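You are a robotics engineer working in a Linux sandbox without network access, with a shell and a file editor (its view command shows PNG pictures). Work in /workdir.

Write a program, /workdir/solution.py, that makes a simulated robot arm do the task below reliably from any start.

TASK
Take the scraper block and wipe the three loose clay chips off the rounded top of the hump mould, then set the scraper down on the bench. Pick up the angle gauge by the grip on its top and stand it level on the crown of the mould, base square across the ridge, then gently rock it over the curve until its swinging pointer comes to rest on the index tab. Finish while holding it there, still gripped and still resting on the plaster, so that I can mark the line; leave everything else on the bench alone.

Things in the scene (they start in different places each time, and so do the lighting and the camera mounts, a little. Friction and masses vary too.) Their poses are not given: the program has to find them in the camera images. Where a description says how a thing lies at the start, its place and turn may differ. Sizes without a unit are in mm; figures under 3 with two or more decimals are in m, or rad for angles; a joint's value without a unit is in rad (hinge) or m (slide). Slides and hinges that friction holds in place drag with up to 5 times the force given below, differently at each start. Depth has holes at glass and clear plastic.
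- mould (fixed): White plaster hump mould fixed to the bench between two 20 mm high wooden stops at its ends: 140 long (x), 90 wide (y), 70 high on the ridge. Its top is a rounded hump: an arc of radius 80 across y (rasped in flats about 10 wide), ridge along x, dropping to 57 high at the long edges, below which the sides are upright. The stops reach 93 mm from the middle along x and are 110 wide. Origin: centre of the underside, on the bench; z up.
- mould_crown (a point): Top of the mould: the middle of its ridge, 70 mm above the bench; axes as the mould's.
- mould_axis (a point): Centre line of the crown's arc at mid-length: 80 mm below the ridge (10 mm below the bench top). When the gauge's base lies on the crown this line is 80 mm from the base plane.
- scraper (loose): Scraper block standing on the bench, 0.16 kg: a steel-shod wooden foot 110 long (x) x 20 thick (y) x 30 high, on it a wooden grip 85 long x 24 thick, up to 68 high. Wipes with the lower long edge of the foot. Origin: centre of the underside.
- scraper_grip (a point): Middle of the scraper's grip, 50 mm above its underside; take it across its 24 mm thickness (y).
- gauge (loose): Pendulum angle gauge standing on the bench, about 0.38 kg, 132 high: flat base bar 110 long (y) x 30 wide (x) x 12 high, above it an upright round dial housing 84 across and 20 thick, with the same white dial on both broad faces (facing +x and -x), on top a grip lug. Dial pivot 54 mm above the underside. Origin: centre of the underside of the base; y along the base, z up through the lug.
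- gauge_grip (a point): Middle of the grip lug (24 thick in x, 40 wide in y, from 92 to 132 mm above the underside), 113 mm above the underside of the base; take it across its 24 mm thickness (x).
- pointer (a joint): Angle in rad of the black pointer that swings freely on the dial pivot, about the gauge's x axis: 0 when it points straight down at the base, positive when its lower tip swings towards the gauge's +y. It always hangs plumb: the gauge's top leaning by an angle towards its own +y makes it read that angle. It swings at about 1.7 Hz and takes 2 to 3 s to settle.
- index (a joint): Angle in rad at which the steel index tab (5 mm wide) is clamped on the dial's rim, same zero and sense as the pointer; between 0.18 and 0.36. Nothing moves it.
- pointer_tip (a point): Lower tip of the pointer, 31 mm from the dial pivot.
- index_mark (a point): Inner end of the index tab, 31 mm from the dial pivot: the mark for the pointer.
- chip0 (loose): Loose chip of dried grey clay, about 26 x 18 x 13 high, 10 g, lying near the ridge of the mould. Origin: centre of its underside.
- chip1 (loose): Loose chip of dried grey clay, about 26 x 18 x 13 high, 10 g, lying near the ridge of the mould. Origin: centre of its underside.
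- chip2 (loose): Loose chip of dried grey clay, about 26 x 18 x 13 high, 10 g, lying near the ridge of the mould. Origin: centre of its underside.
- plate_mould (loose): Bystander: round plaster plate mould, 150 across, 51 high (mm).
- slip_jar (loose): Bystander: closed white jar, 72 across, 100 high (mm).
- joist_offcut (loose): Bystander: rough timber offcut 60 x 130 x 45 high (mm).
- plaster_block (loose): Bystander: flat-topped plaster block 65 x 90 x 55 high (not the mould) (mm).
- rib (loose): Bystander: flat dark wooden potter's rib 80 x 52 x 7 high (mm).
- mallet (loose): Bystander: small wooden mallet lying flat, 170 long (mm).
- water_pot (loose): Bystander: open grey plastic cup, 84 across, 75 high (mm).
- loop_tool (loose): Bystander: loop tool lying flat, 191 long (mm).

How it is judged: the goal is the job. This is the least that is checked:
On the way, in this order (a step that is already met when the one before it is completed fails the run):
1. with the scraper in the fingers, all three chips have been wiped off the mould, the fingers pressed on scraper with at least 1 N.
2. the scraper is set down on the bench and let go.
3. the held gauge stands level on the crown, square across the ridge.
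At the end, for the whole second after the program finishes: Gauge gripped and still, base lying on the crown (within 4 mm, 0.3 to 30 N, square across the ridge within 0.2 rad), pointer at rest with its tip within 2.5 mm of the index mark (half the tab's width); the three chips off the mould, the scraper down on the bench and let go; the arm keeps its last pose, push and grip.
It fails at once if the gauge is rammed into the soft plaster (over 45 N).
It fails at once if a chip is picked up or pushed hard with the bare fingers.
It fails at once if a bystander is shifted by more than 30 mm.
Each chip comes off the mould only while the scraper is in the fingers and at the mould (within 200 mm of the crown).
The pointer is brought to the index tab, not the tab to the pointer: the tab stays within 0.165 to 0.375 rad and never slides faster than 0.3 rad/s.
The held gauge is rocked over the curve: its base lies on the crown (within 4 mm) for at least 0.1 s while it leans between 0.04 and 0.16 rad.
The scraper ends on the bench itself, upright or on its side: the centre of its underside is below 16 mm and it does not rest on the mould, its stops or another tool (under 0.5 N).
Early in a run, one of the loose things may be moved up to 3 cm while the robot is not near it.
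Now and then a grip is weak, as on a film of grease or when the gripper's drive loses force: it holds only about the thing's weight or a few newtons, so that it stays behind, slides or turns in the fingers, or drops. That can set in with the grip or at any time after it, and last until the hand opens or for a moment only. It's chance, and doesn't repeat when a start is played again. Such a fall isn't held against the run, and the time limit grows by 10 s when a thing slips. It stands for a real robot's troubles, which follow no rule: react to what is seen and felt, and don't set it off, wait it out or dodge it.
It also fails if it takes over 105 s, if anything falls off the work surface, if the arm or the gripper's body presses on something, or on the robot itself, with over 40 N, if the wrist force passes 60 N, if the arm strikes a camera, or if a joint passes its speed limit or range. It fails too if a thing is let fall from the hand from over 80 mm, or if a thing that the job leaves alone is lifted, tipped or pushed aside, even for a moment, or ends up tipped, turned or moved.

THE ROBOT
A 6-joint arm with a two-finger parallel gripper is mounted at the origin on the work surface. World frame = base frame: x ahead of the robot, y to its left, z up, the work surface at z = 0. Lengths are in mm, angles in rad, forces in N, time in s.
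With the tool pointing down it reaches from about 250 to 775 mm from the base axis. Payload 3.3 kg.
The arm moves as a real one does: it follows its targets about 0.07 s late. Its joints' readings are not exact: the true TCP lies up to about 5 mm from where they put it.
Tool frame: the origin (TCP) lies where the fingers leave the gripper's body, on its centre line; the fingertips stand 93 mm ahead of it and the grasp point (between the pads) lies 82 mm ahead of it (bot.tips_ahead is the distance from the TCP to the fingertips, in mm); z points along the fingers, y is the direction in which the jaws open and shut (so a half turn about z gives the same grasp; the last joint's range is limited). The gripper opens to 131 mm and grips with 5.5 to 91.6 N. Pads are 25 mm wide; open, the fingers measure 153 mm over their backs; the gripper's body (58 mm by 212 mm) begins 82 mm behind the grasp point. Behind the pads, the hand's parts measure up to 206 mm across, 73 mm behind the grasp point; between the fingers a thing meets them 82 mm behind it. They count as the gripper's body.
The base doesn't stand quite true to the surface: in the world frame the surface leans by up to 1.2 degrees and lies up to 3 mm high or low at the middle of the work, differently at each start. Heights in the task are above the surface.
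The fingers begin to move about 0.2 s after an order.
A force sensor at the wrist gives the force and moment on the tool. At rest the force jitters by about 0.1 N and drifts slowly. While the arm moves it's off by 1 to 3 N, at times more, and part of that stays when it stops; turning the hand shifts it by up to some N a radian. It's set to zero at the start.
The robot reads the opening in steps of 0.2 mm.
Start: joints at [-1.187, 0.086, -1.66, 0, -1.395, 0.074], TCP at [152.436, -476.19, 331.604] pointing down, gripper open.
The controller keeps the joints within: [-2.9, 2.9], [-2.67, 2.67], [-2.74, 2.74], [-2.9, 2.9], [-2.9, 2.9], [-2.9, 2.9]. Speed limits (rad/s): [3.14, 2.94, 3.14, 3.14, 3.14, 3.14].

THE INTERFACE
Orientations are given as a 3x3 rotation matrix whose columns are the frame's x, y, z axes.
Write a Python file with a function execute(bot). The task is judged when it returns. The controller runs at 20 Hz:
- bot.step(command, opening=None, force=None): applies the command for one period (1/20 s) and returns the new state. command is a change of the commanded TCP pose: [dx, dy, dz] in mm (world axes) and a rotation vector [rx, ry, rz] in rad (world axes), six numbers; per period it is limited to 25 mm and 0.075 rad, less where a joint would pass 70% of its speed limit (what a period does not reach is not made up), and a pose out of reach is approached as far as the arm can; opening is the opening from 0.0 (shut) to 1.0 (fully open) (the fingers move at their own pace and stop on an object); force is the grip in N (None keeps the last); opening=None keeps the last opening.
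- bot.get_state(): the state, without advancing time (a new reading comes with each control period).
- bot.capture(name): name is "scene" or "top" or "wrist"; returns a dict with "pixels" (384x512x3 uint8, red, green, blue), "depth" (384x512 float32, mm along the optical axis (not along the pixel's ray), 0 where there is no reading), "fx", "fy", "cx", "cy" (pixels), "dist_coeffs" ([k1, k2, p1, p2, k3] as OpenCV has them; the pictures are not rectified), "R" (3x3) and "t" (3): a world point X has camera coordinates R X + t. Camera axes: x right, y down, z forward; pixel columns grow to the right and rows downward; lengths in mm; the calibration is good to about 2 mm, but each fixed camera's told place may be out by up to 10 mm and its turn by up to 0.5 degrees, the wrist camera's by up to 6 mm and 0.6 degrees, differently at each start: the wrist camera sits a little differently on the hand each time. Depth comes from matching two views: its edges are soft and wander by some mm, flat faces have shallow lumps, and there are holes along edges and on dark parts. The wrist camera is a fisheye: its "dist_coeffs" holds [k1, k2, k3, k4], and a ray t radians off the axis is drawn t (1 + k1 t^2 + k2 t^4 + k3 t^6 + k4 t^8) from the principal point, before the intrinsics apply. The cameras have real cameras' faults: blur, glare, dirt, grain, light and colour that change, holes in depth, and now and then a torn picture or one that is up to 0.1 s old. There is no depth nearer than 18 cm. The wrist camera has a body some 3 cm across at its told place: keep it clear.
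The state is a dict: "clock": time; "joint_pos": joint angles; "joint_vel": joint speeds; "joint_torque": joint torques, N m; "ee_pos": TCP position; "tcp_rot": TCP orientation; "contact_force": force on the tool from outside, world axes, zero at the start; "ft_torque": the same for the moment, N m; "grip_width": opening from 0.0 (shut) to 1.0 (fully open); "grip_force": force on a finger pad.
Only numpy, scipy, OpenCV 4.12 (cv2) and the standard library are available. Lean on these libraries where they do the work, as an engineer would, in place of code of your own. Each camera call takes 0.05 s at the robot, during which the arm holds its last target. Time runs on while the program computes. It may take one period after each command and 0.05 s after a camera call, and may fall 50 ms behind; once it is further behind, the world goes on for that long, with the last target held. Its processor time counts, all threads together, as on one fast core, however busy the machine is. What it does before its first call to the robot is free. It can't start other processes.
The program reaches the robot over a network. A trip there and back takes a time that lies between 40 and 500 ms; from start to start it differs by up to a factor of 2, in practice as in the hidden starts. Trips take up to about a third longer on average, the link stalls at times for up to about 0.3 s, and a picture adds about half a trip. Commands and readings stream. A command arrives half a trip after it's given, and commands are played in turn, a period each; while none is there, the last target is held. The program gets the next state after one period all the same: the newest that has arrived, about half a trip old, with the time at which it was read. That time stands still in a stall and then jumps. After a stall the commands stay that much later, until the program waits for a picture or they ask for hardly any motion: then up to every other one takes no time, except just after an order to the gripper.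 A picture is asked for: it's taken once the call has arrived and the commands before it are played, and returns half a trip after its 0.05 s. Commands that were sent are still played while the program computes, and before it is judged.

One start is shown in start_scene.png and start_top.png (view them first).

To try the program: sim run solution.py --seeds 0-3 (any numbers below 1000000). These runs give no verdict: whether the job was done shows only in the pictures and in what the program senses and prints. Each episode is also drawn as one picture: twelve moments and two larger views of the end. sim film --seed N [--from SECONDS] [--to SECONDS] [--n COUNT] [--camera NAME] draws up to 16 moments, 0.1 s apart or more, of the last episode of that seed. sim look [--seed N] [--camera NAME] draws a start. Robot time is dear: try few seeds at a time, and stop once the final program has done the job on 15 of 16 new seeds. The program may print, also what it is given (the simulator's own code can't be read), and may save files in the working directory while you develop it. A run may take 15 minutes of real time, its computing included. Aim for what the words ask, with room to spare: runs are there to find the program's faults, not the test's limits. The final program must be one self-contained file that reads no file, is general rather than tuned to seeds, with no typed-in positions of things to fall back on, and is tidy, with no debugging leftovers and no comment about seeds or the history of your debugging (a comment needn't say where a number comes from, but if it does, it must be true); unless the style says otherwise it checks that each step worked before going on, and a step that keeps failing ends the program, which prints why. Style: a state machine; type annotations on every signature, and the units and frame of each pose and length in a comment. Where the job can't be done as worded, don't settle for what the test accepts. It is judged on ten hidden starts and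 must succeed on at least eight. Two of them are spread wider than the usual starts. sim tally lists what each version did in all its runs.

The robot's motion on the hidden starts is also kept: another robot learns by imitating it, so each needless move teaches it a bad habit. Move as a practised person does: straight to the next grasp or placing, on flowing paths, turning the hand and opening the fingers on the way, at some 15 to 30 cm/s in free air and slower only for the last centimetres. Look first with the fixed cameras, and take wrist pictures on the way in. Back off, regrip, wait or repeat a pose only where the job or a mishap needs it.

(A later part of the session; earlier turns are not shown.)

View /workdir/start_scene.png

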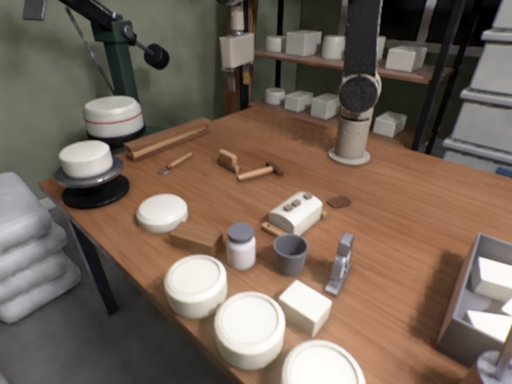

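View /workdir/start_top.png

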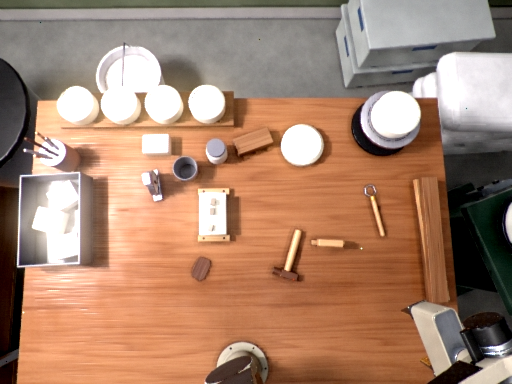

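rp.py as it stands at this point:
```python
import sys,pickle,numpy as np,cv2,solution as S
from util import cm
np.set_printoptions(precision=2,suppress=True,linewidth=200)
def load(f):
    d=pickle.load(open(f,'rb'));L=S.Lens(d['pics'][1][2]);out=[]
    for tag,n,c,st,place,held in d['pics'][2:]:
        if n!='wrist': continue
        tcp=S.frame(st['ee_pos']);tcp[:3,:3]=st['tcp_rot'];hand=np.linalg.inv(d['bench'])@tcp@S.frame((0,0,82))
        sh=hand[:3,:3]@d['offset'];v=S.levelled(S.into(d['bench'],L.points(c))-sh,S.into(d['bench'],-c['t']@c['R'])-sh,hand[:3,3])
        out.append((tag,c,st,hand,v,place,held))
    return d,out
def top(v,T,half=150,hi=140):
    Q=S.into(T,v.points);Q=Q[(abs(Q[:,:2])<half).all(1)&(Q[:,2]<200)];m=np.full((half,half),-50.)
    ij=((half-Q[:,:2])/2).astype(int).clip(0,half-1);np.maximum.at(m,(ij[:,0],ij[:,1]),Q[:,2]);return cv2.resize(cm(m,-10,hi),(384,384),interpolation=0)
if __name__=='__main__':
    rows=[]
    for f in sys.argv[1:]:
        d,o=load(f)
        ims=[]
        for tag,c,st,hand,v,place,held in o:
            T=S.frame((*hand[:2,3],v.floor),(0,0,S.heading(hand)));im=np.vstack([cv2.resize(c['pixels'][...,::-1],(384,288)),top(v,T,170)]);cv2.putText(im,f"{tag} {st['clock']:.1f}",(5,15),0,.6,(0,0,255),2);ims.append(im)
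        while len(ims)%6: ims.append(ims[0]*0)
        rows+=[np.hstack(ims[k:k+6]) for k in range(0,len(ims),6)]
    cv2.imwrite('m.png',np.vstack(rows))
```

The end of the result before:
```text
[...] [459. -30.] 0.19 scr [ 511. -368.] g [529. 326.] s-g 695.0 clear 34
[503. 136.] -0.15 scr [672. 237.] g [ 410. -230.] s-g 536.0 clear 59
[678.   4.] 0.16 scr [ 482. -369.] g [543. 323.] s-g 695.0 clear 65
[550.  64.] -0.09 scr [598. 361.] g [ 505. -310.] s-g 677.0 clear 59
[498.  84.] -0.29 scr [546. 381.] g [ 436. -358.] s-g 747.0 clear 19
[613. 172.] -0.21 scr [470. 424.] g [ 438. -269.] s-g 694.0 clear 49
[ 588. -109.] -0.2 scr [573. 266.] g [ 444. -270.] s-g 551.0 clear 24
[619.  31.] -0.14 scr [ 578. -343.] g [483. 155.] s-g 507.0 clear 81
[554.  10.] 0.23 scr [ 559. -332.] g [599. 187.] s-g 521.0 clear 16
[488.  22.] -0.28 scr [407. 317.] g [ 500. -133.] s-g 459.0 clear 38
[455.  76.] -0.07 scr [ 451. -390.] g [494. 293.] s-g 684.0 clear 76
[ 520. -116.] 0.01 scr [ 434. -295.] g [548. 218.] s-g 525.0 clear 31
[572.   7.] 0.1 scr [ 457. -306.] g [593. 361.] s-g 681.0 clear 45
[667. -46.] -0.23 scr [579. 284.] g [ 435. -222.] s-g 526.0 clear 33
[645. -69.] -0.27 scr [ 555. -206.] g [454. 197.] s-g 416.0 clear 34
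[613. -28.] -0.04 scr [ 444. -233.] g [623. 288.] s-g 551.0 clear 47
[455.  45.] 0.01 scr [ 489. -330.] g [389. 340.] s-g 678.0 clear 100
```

```bash
cd /workdir; md5sum solution.py; sim run solution.py --seeds 100-115 | tee final.txt | grep -v drawn
```

```text
63942b0015a46b211b65ca8a7cfc41a0  solution.py
seed 100: ran (28.88 s, 0.56 s of it while the program computed)
  peaks (forces smoothed over 0.04 s; joint_speed as a share of its limit): {'wrist_N': 12.68, 'joint_speed': 0.44}
  printed:
    Done: the gauge is held on the crown, leaning 0.32 rad.
seed 101: ran (29.92 s, 0.55 s of it while the program computed)
  peaks (forces smoothed over 0.04 s; joint_speed as a share of its limit): {'wrist_N': 11.77, 'joint_speed': 0.48}
  printed:
    Done: the gauge is held on the crown, leaning 0.32 rad.
seed 102: ran (50.39 s, 0.9 s of it while the program computed)
  peaks (forces smoothed over 0.04 s; joint_speed as a share of its limit): {'wrist_N': 12.62, 'joint_speed': 0.43}
  printed:
    WIPE: the scraper has shifted in the fingers
    WIPE: the scraper has shifted in the fingers
    SEAT_GAUGE: the fingers have shut on nothing
    Done: the gauge is held on the crown, leaning 0.28 rad.
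seed 103: ran (30.54 s, 0.55 s of it while the program computed)
  peaks (forces smoothed over 0.04 s; joint_speed as a share of its limit): {'wrist_N': 16.31, 'joint_speed': 0.35}
  printed:
    Done: the gauge is held on the crown, leaning 0.26 rad.
seed 104: ran (31.19 s, 0.57 s of it while the program computed)
  peaks (forces smoothed over 0.04 s; joint_speed as a share of its limit): {'wrist_N': 8.86, 'joint_speed': 0.4}
  printed:
    Done: the gauge is held on the crown, leaning 0.29 rad.
seed 105: ran (29.17 s, 0.56 s of it while the program computed)
  peaks (forces smoothed over 0.04 s; joint_speed as a share of its limit): {'wrist_N': 19.36, 'joint_speed': 0.4}
  printed:
    Done: the gauge is held on the crown, leaning 0.21 rad.
seed 106: ran (31.27 s, 0.55 s of it while the program computed)
  peaks (forces smoothed over 0.04 s; joint_speed as a share of its limit): {'wrist_N': 17.16, 'joint_speed': 0.48}
  printed:
    Done: the gauge is held on the crown, leaning 0.19 rad.
seed 107: ran (30.72 s, 0.52 s of it while the program computed)
  peaks (forces smoothed over 0.04 s; joint_speed as a share of its limit): {'wrist_N': 13.22, 'joint_speed': 0.54}
  printed:
    Done: the gauge is held on the crown, leaning 0.35 rad.
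seed 108: ran (34.64 s, 0.63 s of it while the program computed)
  peaks (forces smoothed over 0.04 s; joint_speed as a share of its limit): {'wrist_N': 21.09, 'joint_speed': 0.39}
  printed:
    SEAT_GAUGE: the gauge has shifted in the fingers
    Done: the gauge is held on the crown, leaning 0.31 rad.
seed 109: ran (30.75 s, 0.57 s of it while the program computed)
  peaks (forces smoothed over 0.04 s; joint_speed as a share of its limit): {'wrist_N': 11.5, 'joint_speed': 0.46}
  printed:
    Done: the gauge is held on the crown, leaning 0.18 rad.
seed 110: ran (29.1 s, 0.57 s of it while the program computed)
  peaks (forces smoothed over 0.04 s; joint_speed as a share of its limit): {'wrist_N': 13.72, 'joint_speed': 0.44}
  printed:
    Done: the gauge is held on the crown, leaning 0.28 rad.
seed 111: ran (29.97 s, 0.54 s of it while the program computed)
  peaks (forces smoothed over 0.04 s; joint_speed as a share of its limit): {'wrist_N': 17.25, 'joint_speed': 0.37}
  printed:
    Done: the gauge is held on the crown, leaning 0.36 rad.
seed 112: ran (30.56 s, 0.61 s of it while the program computed)
  peaks (forces smoothed over 0.04 s; joint_speed as a share of its limit): {'wrist_N': 10.25, 'joint_speed': 0.43}
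  printed:
    READ_GAUGE: the index tab cannot be made out
    Done: the gauge is held on the crown, leaning 0.19 rad.
seed 113: ran (33.65 s, 0.58 s of it while the program computed)
  peaks (forces smoothed over 0.04 s; joint_speed as a share of its limit): {'wrist_N': 11.92, 'joint_speed': 0.48}
  printed:
    SEAT_GAUGE: the fingers have shut on nothing
    Done: the gauge is held on the crown, leaning 0.19 rad.
seed 114: ran (30.67 s, 0.57 s of it while the program computed)
  peaks (forces smoothed over 0.04 s; joint_speed as a share of its limit): {'wrist_N': 17.34, 'joint_speed': 0.4}
  printed:
    Done: the gauge is held on the crown, leaning 0.26 rad.
seed 115: ran (29.32 s, 0.53 s of it while the program computed)
  peaks (forces smoothed over 0.04 s; joint_speed as a share of its limit): {'wrist_N': 16.31, 'joint_speed': 0.4}
  printed:
    Done: the gauge is held on the crown, leaning 0.20 rad.
16 run
```

```bash
cd /workdir; grep drawn final.txt | head -3; python3 - <<'E'
import re,subprocess,cv2,numpy as np
T=dict(re.findall(r'seed (\d+): ran \(([\d.]+) s',open('final.txt').read()));o=[]
for s,t in T.items():
    p=subprocess.run(f'sim film --seed {s} --from 0 --to {t} --n 2 --camera top',shell=True,capture_output=True,text=True).stdout.split()[-1];im=cv2.imread(p);o.append(im);print(s,p,im.shape)
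E
sim film --seed 102 --from 5 --to 27 --n 16 --camera scene
```

```text
seed 100 drawn, picture: /workdir/pics/film_69_100.png
seed 101 drawn, picture: /workdir/pics/film_69_101.png
seed 102 drawn, picture: /workdir/pics/film_69_102.png
100 /workdir/pics/part_3_100.png (450, 1200, 3)
101 /workdir/pics/part_4_101.png (450, 1200, 3)
102 /workdir/pics/part_5_102.png (450, 1200, 3)
103 /workdir/pics/part_6_103.png (450, 1200, 3)
104 /workdir/pics/part_7_104.png (450, 1200, 3)
105 /workdir/pics/part_8_105.png (450, 1200, 3)
106 /workdir/pics/part_9_106.png (450, 1200, 3)
107 /workdir/pics/part_10_107.png (450, 1200, 3)
108 /workdir/pics/part_11_108.png (450, 1200, 3)
109 /workdir/pics/part_12_109.png (450, 1200, 3)
110 /workdir/pics/part_13_110.png (450, 1200, 3)
111 /workdir/pics/part_14_111.png (450, 1200, 3)
112 /workdir/pics/part_15_112.png (450, 1200, 3)
113 /workdir/pics/part_16_113.png (450, 1200, 3)
114 /workdir/pics/part_17_114.png (450, 1200, 3)
115 /workdir/pics/part_18_115.png (450, 1200, 3)
picture: /workdir/pics/part_19_102.png
```

```bash
cd /workdir; python3 - <<'E'
import cv2,numpy as np
o=[]
for k in range(16):
    im=cv2.imread(f'pics/part_{k+3}_{100+k}.png');a,b=im[:,:600],im[:,600:]
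    g=lambda x:cv2.cvtColor(x,cv2.COLOR_BGR2GRAY)
    m=np.dstack([g(b),g(b),g(a)])[110:370,90:500];m=cv2.resize(m,None,fx=1.22,fy=1.22,interpolation=2);cv2.putText(m,str(100+k),(5,305),0,.7,(0,255,255),2);o.append(m)
cv2.imwrite('m.png',np.vstack([np.hstack(o[k*4:k*4+4]) for k in range(4)]))
E
```

View /workdir/m.png

View /workdir/pics/part_19_102.png

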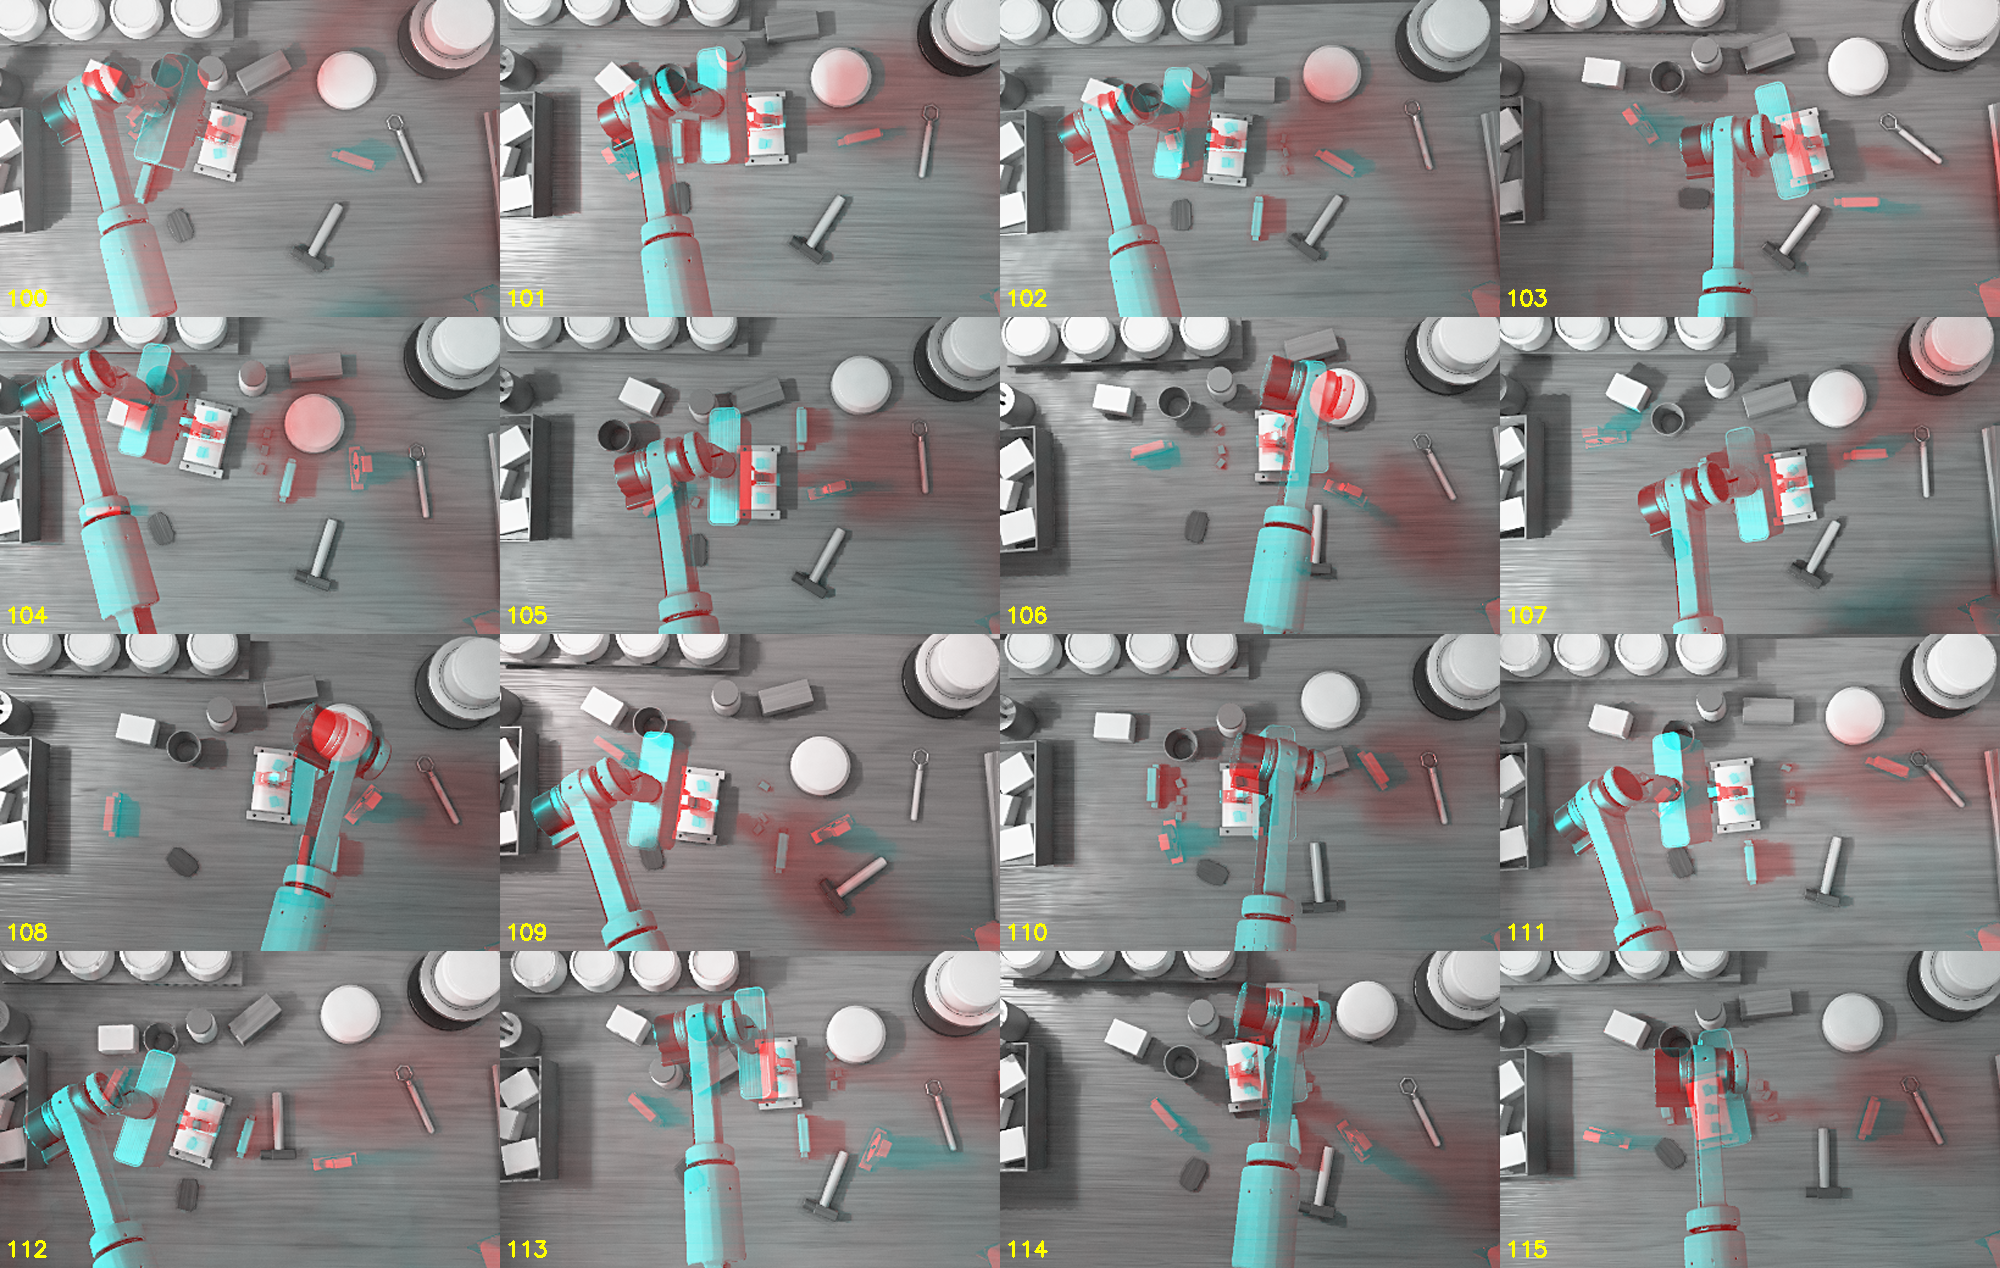

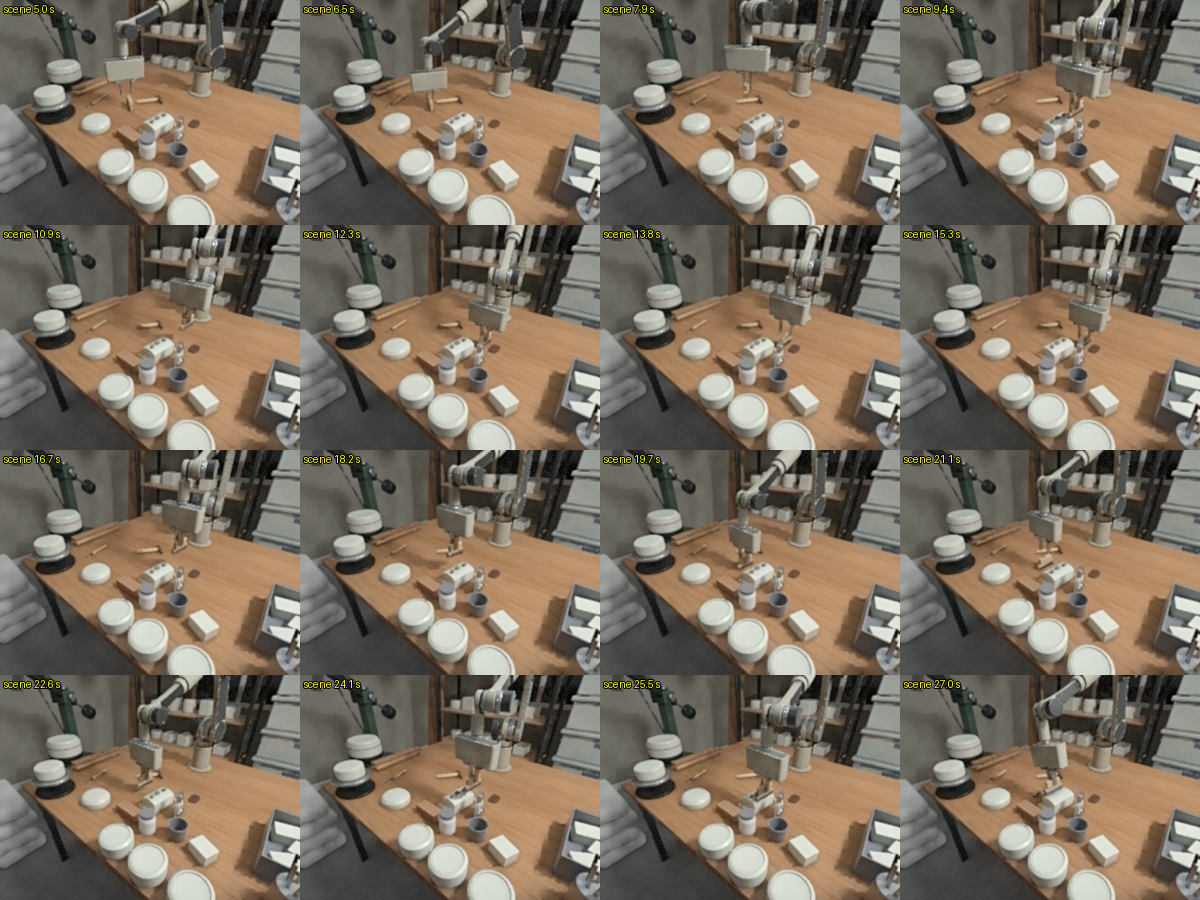

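```bash
cd /workdir; sim run dev.py --seeds 102,112 | grep -v drawn
```

```text
seed 102: ran (33.17 s, 0.53 s of it while the program computed)
  peaks (forces smoothed over 0.04 s; joint_speed as a share of its limit): {'wrist_N': 17.82, 'joint_speed': 0.43}
  printed:
    Done: the gauge is held on the crown, leaning 0.29 rad.
    survey@0.0 sight_scraper@0.7 grasp@4.8 wipe@6.3 park_scraper@13.4 read_gauge@16.7 grasp@19.0 seat_gauge@21.0 rock_gauge@25.2 end 31.7
    held scraper t=9.5 d=[1.2 0.6 0.3] pitch=0.000 agree=(266, 0.99) seat=0 gf=14
    chips 625 [-50. -13.  76.] [60. 12. 84.]
    held scraper t=13.4 d=[ 1.6  0.2 -0.2] pitch=-0.000 agree=(259, 1.0) seat=0 gf=14
    index 0.285 ev 7.2 other 0.6 agree (3312, 0.97) eye [ 46. 226. 265.]
    held gauge t=23.3 d=[ 0.5  0.  -1.1] pitch=0.006 agree=(898, 0.98) seat=[-0.007, -30.031, 2.309] gf=14
    held gauge t=30.1 d=[ 0.3 -0.5 -0.4] pitch=0.010 agree=(940, 0.99) seat=[0.28, -0.34, 0.488] gf=80
    touch -0.34 push 5 5 10 12 13 13 13 13 13 13 12 4 11 11 12 11 11 11 10 10 10 10 10 9 10 9 9 9 10 10 9 9 9 5 3 2 1 1 1 1 1 1 1 1 1 2 3 5 6 8 13 13 13 13 13 15 21 21 21 21 21 21 21 21 18 16 13 11 10 10 max gap 0.44
    force [-1.18  2.36 10.19] offset [ 2.75 -1.1   3.54] data/run_2826170_6718.pkl
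seed 112: ran (29.86 s, 0.53 s of it while the program computed)
  peaks (forces smoothed over 0.04 s; joint_speed as a share of its limit): {'wrist_N': 8.11, 'joint_speed': 0.44}
  printed:
    Done: the gauge is held on the crown, leaning 0.21 rad.
    survey@0.0 sight_scraper@0.6 grasp@5.7 wipe@7.0 park_scraper@12.9 read_gauge@16.3 grasp@19.2 seat_gauge@21.2 rock_gauge@25.5 end 28.4
    held scraper t=9.0 d=[0.3 0.3 1.5] pitch=0.000 agree=(281, 0.99) seat=0 gf=14
    chips 639 [-59. -10.  77.] [61. 15. 84.]
    held scraper t=12.9 d=[ 0.3 -0.1  1.6] pitch=-0.000 agree=(286, 0.98) seat=0 gf=14
    index -0.210 ev 7.4 other 1.3 agree (3423, 0.97) eye [  19. -202.  282.]
    held gauge t=23.8 d=[ 0.8  0.  -1. ] pitch=-0.001 agree=(927, 0.98) seat=[0.002, -30.106, -0.109] gf=14
    held gauge t=28.0 d=[ 0.9  0.1 -0.9] pitch=-0.002 agree=(915, 0.97) seat=[-0.207, -0.702, 1.307] gf=80
    touch -0.7 push 6 6 11 11 11 11 11 11 11 11 9 9 9 10 10 10 10 10 10 10 11 11 11 11 11 11 11 10 10 10 10 10 10 10 10 max gap 0.26
    force [-0.19  1.84 10.17] offset [ 1.4   3.09 -1.38] data/run_2826104_6719.pkl
2 run
```

```bash
cd /workdir; cat > t9.py <<'E'
from rp import *
import glob
r=[]
for f in sorted(glob.glob('data/run*')):
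    d,o=load(f)
    for tag,c,st,hand,v,place,held in o:
        if tag!='wipe' or st['grip_width']>.2: continue
        p=v.points[v.points[:,2]>v.floor+6];p=p[S.mould_distance(S.into(place['mould'],p))>4];p=p[S.box_distance(S.into(hand,p),(0,0,-40),(15,30,55))>0]
        T=S.fit_shape(S.SCRAPER,p,hand@np.linalg.inv(S.SCRAPER.grasp),(0,1,2,4),(14,6,3));m=np.linalg.inv(hand)@T@S.SCRAPER.grasp
        r.append((abs(m[0,2]),np.linalg.norm(m[:3,3]),st['grip_force']))
r=np.array(r);print(len(r),'pitch',np.percentile(r[:,0],[50,90,99,100]).round(3).tolist(),'shift',np.percentile(r[:,1],[50,90,100]));print(r[np.argsort(-r[:,0])[:5]])
E
python3 t9.py; sim film --seed 102 --from 8 --to 19 --n 4 --camera wrist; sim tally | tail -15; md5sum solution.py
```

View /workdir/pics/film_69_108.png

```text
73 pitch [0.009, 0.026, 0.033, 0.034] shift [1.46 2.46 5.13]
[[ 0.03  3.27 22.  ]
 [ 0.03  1.28 79.99]
 [ 0.03  5.13 14.  ]
 [ 0.03  0.66 80.  ]
 [ 0.03  1.89 13.99]]
picture: /workdir/pics/part_20_102.png
versions 1-1: 8 runs
version 2, ex1.py: 2 runs, on seeds 0,6; peak wrist force 18 N, highest fall 0 mm, largest shift of a thing to be left alone 0 mm
version 3, ex2.py: 1 runs, on seeds 0; peak wrist force 2 N, highest fall 0 mm, largest shift of a thing to be left alone 0 mm
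version 4, dev.py: 8 runs, on seeds 0-5; peak wrist force 26 N, highest fall 34 mm, largest shift of a thing to be left alone 0 mm
version 5, dev.py: 4 runs, on seeds 6-9; peak wrist force 19 N, highest fall 36 mm, largest shift of a thing to be left alone 0 mm
version 6, dev.py: 10 runs, on seeds 6,10-16,102,112; peak wrist force 40 N, highest fall 36 mm, largest shift of a thing to be left alone 0 mm
version 7, ex3.py: 3 runs, on seeds 1,8-9; peak wrist force 2 N, highest fall 0 mm, largest shift of a thing to be left alone 0 mm
version 8, ex3.py: 3 runs, on seeds 1,8-9; peak wrist force 31 N, highest fall 0 mm, largest shift of a thing to be left alone 0 mm
version 9, hookA.py: 2 runs, on seeds 8,11; peak wrist force 60 N, highest fall 36 mm, largest shift of a thing to be left alone 3 mm
version 10, hookA.py: 4 runs, on seeds 8-9,14-15; peak wrist force 32 N, highest fall 35 mm, largest shift of a thing to be left alone 3 mm
version 11, hookA.py: 4 runs, on seeds 8-9,14-15; peak wrist force 15 N, highest fall 36 mm, largest shift of a thing to be left alone 13 mm
version 12, ver.py: 6 runs, on seeds 20-25; peak wrist force 23 N, highest fall 34 mm, largest shift of a thing to be left alone 0 mm
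version 13, solution.py as it stands: 16 runs, on seeds 100-115; peak wrist force 21 N, highest fall 36 mm, largest shift of a thing to be left alone 0 mm
63942b0015a46b211b65ca8a7cfc41a0  solution.py
```

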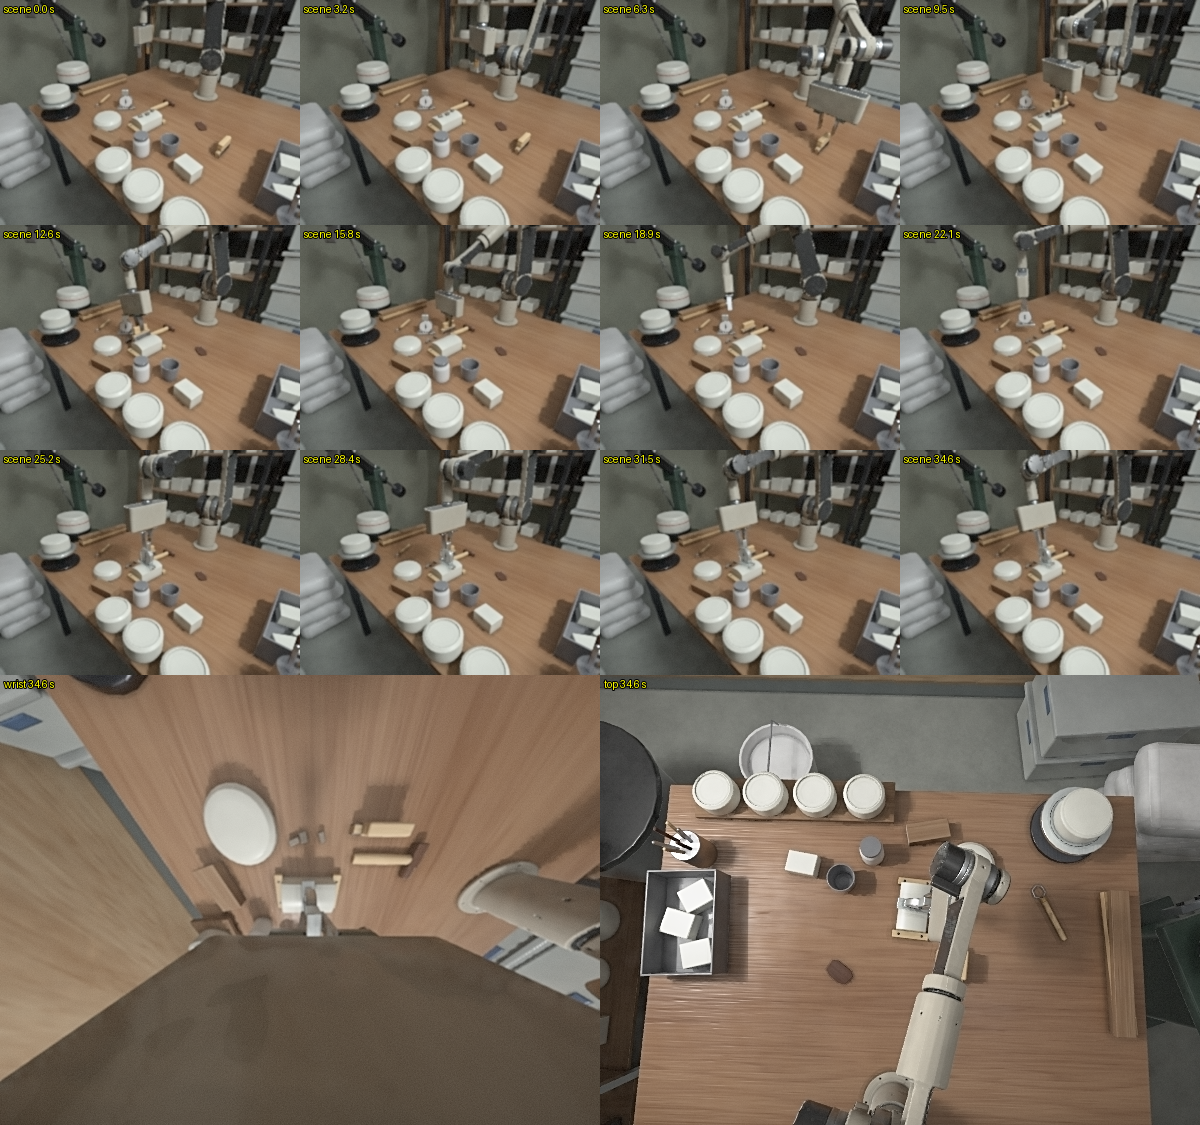

